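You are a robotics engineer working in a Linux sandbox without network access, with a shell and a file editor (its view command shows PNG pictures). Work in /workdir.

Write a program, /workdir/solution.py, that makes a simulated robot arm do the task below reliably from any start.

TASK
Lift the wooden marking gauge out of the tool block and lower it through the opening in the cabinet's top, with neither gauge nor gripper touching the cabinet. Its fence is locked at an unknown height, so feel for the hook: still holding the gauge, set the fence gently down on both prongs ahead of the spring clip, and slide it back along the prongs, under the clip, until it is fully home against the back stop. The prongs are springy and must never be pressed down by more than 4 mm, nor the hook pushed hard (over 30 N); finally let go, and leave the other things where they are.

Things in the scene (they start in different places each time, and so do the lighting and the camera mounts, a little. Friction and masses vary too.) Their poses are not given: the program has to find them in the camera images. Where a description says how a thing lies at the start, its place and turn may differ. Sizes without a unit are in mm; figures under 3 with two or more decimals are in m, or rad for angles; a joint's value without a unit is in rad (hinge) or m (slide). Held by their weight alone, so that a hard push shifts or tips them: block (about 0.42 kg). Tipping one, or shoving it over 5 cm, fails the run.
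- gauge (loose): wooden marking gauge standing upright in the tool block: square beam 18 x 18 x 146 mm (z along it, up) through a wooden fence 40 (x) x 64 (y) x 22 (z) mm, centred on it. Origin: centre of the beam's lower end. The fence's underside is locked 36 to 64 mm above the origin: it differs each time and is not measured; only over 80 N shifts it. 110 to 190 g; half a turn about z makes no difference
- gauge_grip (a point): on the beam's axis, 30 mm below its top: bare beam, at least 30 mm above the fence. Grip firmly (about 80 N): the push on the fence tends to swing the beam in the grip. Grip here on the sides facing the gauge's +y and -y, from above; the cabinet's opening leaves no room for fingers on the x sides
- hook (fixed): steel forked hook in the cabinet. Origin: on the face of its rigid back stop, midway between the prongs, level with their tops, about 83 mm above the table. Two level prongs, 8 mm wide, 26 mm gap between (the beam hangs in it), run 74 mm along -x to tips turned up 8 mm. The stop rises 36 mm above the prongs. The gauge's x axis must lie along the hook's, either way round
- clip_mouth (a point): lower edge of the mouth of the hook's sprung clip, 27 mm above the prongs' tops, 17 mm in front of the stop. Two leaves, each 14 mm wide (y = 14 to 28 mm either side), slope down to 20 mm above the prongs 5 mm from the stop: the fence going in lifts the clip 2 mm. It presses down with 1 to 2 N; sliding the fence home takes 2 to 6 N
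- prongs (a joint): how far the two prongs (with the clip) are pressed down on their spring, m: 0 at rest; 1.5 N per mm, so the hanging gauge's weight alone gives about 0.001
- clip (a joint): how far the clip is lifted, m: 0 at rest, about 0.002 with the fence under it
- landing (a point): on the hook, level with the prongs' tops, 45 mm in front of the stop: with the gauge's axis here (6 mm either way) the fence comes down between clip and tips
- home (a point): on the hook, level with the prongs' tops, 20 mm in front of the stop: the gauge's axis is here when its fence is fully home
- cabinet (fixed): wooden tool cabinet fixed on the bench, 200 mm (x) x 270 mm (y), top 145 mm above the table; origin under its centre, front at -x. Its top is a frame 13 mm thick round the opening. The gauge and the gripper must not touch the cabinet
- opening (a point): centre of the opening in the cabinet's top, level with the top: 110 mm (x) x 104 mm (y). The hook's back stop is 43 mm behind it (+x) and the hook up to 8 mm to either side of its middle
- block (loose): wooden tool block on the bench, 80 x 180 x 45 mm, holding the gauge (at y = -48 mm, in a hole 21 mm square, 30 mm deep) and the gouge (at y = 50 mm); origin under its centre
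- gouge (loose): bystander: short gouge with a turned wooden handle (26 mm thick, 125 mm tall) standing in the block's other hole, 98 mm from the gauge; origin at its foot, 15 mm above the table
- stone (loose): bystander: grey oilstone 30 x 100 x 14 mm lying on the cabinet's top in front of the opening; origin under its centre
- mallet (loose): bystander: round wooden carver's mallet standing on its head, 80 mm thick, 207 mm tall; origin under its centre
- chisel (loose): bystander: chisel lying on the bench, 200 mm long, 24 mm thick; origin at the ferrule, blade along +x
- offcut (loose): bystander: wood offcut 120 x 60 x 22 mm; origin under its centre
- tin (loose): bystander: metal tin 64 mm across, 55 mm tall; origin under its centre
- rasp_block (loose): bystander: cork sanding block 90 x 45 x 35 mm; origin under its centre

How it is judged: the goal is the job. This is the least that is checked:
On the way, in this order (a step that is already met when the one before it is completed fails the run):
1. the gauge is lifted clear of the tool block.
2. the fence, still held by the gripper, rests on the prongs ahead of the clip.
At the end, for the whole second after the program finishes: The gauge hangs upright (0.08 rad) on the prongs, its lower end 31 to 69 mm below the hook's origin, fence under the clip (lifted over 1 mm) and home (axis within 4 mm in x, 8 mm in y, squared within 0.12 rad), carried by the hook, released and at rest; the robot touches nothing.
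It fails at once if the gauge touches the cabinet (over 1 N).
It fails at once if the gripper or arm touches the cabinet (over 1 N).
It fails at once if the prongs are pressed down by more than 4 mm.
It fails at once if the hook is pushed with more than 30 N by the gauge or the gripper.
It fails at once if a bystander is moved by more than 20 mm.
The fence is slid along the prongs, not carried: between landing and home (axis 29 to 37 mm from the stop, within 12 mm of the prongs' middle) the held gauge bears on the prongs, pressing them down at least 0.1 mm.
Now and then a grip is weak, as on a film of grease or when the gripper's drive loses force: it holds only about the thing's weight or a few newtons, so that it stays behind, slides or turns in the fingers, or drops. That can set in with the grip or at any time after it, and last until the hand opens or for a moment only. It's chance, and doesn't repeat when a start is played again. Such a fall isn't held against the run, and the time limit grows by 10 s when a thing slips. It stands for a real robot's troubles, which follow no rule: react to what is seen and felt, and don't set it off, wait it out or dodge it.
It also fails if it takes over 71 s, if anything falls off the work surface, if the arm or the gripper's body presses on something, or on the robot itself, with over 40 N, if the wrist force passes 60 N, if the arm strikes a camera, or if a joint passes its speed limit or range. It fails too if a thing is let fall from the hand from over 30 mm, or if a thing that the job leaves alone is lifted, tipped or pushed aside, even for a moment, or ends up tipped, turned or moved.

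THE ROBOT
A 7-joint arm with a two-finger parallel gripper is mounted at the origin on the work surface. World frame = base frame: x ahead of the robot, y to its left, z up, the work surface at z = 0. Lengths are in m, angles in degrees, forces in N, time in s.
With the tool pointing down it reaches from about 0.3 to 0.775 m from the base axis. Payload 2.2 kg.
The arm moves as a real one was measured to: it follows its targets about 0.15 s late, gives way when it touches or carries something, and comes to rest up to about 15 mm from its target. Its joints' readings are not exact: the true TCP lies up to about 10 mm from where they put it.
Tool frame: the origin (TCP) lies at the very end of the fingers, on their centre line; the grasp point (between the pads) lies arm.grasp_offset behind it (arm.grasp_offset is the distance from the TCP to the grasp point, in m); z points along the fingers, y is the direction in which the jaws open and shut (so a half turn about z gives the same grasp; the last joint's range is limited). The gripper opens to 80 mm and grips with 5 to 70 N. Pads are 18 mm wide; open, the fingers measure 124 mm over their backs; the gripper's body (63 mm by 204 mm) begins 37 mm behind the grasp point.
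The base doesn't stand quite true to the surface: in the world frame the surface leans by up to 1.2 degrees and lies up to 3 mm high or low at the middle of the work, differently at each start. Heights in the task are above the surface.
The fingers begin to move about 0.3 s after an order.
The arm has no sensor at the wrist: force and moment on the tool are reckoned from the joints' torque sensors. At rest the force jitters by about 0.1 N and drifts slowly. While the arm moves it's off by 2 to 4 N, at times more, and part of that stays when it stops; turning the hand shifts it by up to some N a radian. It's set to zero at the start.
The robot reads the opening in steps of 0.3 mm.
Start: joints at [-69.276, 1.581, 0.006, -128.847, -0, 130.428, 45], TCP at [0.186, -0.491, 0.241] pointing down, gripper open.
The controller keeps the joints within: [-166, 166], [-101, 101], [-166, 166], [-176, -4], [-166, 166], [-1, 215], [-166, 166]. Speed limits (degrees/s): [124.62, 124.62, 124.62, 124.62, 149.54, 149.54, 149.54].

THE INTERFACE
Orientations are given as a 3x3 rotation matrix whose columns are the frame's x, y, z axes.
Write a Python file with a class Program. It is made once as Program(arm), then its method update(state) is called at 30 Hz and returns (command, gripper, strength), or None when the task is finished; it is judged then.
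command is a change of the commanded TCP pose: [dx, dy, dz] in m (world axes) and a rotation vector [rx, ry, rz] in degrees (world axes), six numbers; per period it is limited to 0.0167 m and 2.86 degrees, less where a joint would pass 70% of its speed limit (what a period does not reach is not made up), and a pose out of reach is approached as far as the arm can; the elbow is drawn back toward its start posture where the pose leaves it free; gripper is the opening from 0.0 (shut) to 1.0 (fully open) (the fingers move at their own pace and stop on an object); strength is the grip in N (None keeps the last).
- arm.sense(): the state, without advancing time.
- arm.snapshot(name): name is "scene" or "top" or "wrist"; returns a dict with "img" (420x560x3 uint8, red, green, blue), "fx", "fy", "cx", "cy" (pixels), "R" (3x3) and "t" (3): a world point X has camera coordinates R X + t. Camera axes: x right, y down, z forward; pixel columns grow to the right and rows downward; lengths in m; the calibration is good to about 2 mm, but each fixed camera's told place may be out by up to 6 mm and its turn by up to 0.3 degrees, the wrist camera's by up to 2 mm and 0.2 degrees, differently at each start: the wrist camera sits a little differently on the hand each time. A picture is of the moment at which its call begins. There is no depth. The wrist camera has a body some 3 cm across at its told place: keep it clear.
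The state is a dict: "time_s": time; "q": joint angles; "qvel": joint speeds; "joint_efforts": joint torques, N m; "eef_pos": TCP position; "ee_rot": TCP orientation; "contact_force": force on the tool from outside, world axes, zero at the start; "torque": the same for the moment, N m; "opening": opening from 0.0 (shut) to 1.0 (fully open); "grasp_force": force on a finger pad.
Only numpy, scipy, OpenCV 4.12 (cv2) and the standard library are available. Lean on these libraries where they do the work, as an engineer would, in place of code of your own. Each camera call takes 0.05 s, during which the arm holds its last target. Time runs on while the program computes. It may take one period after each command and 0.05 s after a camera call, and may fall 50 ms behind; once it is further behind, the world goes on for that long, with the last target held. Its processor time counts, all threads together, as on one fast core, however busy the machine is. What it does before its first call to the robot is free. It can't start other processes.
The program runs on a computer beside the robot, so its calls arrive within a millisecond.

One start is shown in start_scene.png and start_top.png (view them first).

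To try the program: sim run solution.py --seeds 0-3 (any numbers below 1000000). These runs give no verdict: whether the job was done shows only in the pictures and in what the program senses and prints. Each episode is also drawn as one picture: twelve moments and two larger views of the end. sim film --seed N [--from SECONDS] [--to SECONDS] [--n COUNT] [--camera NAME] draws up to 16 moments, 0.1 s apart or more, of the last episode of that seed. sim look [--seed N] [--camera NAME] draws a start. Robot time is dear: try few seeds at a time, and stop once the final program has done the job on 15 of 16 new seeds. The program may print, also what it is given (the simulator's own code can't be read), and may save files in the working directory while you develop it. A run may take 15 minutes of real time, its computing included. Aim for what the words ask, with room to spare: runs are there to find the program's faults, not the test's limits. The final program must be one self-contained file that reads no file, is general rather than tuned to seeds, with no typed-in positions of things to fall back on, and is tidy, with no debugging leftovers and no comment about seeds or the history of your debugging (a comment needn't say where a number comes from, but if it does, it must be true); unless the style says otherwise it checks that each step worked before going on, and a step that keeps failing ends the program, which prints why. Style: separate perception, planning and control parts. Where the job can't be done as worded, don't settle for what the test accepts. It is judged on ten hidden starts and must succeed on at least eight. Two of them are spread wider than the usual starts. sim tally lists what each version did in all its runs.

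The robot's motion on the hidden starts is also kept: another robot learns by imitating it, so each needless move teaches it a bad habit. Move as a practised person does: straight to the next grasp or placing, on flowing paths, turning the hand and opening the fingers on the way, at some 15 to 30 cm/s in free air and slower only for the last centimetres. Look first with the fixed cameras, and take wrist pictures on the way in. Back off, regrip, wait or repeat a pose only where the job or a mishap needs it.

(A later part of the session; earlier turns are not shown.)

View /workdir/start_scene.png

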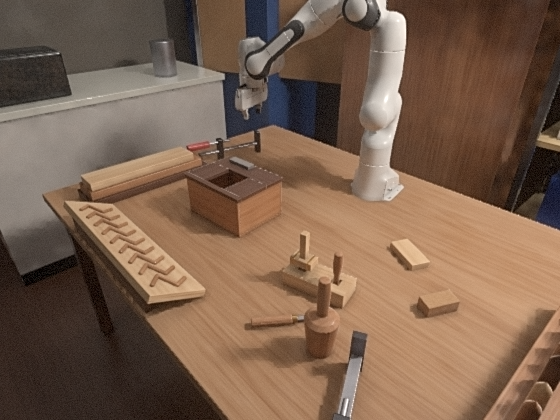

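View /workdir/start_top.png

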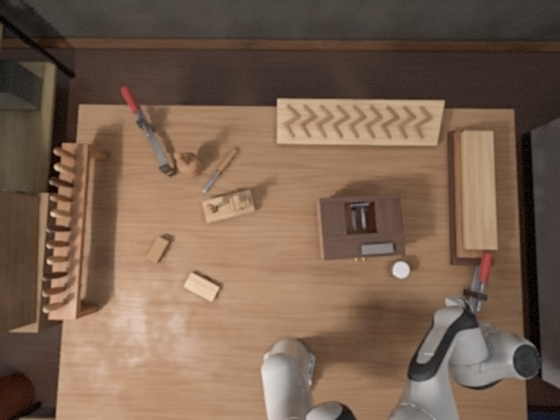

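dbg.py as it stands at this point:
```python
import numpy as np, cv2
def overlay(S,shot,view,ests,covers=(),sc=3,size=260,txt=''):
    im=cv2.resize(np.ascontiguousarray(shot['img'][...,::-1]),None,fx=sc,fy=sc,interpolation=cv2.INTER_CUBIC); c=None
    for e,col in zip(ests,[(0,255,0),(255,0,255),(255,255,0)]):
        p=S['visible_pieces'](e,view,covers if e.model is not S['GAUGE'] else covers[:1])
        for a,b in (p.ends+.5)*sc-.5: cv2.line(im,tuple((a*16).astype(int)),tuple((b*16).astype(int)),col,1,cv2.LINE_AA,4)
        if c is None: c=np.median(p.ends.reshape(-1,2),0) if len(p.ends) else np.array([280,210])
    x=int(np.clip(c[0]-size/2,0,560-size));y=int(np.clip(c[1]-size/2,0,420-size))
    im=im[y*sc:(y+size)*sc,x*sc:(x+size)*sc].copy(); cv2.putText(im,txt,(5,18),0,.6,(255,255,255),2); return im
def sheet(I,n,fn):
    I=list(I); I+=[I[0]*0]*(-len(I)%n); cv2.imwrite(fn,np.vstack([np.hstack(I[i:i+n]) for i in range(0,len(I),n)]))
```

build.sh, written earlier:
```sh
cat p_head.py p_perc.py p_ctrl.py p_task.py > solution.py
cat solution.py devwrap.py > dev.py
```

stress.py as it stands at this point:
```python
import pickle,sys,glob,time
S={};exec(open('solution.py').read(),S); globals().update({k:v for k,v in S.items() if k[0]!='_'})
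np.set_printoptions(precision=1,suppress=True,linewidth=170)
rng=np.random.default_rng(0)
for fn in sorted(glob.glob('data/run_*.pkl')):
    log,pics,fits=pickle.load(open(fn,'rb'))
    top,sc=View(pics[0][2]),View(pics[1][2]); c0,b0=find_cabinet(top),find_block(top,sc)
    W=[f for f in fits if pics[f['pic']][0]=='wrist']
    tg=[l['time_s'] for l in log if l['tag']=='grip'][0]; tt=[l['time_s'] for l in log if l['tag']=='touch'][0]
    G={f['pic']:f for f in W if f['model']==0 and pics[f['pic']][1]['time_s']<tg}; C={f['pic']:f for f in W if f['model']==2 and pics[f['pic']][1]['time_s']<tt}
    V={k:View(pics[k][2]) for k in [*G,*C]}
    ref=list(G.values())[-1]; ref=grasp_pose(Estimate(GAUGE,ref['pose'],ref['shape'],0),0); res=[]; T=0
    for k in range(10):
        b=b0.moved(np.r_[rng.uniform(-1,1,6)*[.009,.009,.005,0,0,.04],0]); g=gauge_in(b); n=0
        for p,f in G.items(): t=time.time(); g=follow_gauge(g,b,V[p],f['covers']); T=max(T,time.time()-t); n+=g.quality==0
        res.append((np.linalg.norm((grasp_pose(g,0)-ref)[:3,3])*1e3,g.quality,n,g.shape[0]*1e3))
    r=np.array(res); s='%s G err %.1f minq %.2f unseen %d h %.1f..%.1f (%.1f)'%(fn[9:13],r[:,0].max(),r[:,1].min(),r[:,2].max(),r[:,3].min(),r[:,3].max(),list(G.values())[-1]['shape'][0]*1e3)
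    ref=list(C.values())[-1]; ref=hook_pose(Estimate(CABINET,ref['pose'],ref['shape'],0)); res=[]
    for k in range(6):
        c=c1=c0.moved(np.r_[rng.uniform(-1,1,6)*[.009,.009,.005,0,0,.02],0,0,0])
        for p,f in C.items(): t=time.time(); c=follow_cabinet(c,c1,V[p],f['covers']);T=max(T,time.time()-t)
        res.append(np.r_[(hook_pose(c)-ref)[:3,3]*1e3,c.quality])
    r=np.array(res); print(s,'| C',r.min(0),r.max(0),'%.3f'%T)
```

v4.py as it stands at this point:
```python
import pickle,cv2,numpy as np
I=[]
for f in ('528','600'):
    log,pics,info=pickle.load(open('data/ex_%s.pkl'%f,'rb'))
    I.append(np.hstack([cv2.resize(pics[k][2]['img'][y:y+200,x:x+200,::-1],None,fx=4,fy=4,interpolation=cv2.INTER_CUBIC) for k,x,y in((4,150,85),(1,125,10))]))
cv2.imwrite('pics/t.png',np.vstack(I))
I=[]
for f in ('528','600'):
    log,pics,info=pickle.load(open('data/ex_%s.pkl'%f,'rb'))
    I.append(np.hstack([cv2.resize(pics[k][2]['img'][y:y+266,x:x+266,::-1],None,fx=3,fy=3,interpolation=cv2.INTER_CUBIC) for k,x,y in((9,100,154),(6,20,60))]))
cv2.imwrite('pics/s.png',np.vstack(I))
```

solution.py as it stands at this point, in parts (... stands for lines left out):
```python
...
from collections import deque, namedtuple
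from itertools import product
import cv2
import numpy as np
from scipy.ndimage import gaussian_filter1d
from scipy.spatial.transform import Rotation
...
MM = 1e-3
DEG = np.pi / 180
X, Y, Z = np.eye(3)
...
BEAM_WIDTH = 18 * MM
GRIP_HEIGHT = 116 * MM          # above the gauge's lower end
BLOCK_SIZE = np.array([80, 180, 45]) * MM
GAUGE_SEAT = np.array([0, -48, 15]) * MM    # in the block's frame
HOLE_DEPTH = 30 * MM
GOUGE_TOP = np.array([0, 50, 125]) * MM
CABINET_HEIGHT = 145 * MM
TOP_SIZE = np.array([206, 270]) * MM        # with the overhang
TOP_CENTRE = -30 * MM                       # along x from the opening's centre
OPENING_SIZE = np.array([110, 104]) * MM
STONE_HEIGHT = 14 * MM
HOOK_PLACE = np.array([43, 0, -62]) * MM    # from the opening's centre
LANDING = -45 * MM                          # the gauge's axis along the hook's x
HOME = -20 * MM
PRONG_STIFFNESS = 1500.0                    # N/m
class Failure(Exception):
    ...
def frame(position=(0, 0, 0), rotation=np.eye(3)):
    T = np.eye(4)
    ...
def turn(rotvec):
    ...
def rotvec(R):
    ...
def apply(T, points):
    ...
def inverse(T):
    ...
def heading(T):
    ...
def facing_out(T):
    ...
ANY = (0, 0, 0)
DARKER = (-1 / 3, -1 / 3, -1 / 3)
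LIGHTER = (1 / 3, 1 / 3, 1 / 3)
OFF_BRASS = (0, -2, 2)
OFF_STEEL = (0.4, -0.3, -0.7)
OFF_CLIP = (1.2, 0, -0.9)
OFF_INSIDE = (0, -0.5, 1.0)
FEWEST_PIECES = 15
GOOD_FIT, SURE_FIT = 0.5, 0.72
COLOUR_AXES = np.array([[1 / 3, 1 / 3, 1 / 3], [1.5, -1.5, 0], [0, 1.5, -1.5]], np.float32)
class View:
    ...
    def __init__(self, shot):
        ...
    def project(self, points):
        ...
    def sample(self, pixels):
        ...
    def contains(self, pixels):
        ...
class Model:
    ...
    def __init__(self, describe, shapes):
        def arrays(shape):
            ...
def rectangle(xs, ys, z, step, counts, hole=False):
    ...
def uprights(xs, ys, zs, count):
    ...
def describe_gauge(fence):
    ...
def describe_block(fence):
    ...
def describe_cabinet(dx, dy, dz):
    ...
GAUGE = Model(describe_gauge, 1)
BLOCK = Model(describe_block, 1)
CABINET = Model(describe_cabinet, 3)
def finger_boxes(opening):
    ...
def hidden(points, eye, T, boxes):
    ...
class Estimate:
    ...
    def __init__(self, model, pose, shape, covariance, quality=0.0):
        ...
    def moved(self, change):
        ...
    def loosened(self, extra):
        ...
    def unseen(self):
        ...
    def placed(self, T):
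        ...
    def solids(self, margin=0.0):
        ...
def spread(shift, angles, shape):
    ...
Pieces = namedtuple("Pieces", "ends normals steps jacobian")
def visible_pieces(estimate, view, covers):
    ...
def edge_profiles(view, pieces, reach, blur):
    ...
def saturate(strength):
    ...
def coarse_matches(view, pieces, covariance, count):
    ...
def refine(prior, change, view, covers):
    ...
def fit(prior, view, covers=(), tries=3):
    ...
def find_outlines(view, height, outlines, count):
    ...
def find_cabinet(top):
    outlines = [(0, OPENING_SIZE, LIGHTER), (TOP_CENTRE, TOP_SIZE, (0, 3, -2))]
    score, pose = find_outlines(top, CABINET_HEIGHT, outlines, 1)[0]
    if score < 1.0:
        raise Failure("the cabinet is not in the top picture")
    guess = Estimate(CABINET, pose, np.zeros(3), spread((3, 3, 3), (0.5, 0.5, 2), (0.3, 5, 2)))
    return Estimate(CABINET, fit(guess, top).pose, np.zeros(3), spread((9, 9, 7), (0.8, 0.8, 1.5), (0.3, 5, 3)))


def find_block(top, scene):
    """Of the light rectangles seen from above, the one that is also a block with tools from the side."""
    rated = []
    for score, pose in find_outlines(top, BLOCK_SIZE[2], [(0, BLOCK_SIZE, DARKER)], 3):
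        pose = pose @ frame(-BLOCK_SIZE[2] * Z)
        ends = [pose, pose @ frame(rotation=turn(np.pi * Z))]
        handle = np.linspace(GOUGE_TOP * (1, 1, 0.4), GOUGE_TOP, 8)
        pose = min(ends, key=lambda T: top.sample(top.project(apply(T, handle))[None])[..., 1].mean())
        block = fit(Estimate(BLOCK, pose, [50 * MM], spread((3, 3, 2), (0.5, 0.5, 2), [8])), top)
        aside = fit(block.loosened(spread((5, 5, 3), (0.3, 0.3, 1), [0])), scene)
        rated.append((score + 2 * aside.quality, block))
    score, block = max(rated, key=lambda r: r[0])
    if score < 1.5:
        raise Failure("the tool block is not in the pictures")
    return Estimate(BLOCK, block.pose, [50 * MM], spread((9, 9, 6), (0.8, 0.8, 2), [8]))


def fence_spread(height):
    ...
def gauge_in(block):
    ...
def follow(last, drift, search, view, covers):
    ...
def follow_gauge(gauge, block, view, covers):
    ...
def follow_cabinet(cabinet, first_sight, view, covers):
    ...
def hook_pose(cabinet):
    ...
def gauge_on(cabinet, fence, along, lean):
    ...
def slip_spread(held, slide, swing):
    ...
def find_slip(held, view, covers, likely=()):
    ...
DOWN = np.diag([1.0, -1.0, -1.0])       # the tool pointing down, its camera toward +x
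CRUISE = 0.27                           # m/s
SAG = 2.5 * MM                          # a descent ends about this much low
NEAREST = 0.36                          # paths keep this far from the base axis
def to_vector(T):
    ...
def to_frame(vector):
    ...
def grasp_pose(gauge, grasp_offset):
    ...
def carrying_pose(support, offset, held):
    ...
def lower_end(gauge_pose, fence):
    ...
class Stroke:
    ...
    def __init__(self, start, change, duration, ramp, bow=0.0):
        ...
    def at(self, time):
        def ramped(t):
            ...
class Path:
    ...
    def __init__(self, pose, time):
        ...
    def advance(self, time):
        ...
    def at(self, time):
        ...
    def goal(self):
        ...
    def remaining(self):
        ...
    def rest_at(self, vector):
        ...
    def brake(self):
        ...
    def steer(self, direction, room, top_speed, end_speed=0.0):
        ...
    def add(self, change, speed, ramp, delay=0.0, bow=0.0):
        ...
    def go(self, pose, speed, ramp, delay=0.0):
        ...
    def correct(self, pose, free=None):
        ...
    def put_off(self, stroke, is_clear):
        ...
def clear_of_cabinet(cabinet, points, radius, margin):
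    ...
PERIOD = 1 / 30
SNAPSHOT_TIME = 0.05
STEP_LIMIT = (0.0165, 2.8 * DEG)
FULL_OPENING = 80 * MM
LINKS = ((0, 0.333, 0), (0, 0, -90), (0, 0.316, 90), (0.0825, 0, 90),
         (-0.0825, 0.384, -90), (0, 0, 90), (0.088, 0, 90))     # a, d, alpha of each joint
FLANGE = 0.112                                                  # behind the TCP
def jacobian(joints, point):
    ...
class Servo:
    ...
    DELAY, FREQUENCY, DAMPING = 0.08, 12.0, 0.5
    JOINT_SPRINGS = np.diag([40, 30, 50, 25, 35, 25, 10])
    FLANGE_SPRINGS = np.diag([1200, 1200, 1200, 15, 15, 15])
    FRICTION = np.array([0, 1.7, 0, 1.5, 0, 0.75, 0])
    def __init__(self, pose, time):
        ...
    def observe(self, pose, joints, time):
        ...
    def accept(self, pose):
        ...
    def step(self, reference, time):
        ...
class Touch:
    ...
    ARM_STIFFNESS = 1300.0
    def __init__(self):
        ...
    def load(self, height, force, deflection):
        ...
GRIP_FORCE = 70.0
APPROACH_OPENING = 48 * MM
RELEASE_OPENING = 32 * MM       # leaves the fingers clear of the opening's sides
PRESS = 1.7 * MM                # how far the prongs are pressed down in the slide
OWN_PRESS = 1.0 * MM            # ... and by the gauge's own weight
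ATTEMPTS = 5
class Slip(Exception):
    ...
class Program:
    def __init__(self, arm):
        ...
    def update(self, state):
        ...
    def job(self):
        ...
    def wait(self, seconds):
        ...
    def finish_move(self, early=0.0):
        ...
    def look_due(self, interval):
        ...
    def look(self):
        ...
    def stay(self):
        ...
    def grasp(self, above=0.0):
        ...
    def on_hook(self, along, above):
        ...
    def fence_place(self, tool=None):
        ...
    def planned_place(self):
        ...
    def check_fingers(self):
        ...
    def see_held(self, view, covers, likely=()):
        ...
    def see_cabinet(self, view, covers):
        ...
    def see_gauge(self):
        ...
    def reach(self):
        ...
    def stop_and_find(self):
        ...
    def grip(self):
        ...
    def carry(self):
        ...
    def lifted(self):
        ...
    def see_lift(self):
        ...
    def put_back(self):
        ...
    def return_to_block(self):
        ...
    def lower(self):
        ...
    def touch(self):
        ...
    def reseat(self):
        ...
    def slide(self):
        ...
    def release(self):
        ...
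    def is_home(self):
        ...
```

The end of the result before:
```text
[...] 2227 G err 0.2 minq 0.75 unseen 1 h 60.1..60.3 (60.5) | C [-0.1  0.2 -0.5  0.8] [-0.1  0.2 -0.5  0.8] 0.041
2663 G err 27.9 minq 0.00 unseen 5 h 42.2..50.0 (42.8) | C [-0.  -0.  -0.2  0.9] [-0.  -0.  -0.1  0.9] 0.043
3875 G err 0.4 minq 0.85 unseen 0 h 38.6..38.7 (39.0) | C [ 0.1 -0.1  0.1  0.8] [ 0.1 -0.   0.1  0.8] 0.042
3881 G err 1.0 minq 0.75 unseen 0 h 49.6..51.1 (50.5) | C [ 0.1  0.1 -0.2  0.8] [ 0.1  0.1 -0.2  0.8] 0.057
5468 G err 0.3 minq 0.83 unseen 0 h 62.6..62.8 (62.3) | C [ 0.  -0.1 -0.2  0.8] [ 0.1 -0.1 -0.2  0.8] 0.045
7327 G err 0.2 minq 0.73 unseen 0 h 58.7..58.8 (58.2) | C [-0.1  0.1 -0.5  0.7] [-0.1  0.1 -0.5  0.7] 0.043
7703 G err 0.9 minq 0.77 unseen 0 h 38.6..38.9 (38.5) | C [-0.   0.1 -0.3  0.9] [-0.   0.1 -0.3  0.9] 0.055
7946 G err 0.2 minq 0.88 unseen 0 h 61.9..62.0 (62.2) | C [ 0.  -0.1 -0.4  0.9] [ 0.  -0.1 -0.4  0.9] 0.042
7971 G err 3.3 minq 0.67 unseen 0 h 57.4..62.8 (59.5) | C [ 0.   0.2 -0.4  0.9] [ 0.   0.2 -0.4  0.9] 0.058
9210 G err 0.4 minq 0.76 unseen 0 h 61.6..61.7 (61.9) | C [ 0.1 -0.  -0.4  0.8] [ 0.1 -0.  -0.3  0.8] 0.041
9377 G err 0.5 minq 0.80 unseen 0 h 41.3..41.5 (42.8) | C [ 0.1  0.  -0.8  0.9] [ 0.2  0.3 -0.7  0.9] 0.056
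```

```bash
cd /workdir; sed -i 's/spread((9, 9, 7)/spread((11, 11, 7)/; s/spread((9, 9, 6)/spread((11, 11, 6)/' p_perc.py; sh build.sh; cat > st2.py <<'E'
import pickle,sys,glob,time
from dbg import *
S={};exec(open('solution.py').read(),S); globals().update({k:v for k,v in S.items() if k[0]!='_'})
np.set_printoptions(precision=1,suppress=True,linewidth=170)
rng=np.random.default_rng(0); I=[]
for fn in sorted(glob.glob('data/run_*.pkl')):
    log,pics,fits=pickle.load(open(fn,'rb'))
    top,sc=View(pics[0][2]),View(pics[1][2]); b0=find_block(top,sc)
    W=[f for f in fits if pics[f['pic']][0]=='wrist']
    tg=[l['time_s'] for l in log if l['tag']=='grip'][0]
    G={f['pic']:f for f in W if f['model']==0 and pics[f['pic']][1]['time_s']<tg}
    V={k:View(pics[k][2]) for k in G}
    ref=list(G.values())[-1]; ref=grasp_pose(Estimate(GAUGE,ref['pose'],ref['shape'],0),0); nb=0
    for k in range(25):
        b=b0.moved(np.r_[rng.uniform(-1,1,6)*[.009,.009,.005,0,0,.04],0]); g=gauge_in(b); H=[]
        for p,f in G.items(): g=follow_gauge(g,b,V[p],f['covers']); H.append((p,f,g))
        if np.linalg.norm((grasp_pose(g,0)-ref)[:3,3])>.003:
            nb+=1
            if nb==1:
              for p,f,g in H:
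                print('  ',(grasp_pose(g,0)-ref)[:3,3]*1e3,g.shape*1e3,rotvec(g.pose[:3,:3])/DEG,round(g.quality,2))
              I+=[overlay(S,pics[p][2],V[p],[g],f['covers'],sc=2,size=220) for p,f,g in H[-4:]]
    print(fn,nb)
if I: sheet(I,4,'pics/s.png')
E
python3 st2.py
```

View /workdir/pics/s.png

```text
   [ 1.1 -0.9 -1.4] [39.2] [ 0.  -1.6 -2.1] 0.88
   [ 0.9 -0.9 -1. ] [38.7] [ 0.2 -1.5 -2.4] 0.7
   [ 1.1 -0.9 -0.2] [37.9] [ 0.5 -1.1 -2.7] 0.76
   [-3.4  0.1 -7.9] [44.8] [ 1.   0.1 -3.5] 0.74
   [ 0.2 -0.1 -8.2] [43.8] [ 1.2 -0.4 -4.4] 0.64
data/run_0637.pkl 6
data/run_0916.pkl 0
data/run_1414.pkl 0
data/run_1517.pkl 0
data/run_1704.pkl 0
data/run_2227.pkl 0
data/run_2663.pkl 0
data/run_3875.pkl 0
data/run_3881.pkl 0
data/run_5468.pkl 0
data/run_7327.pkl 0
data/run_7703.pkl 0
data/run_7946.pkl 0
data/run_7971.pkl 0
data/run_9210.pkl 0
data/run_9377.pkl 0
```

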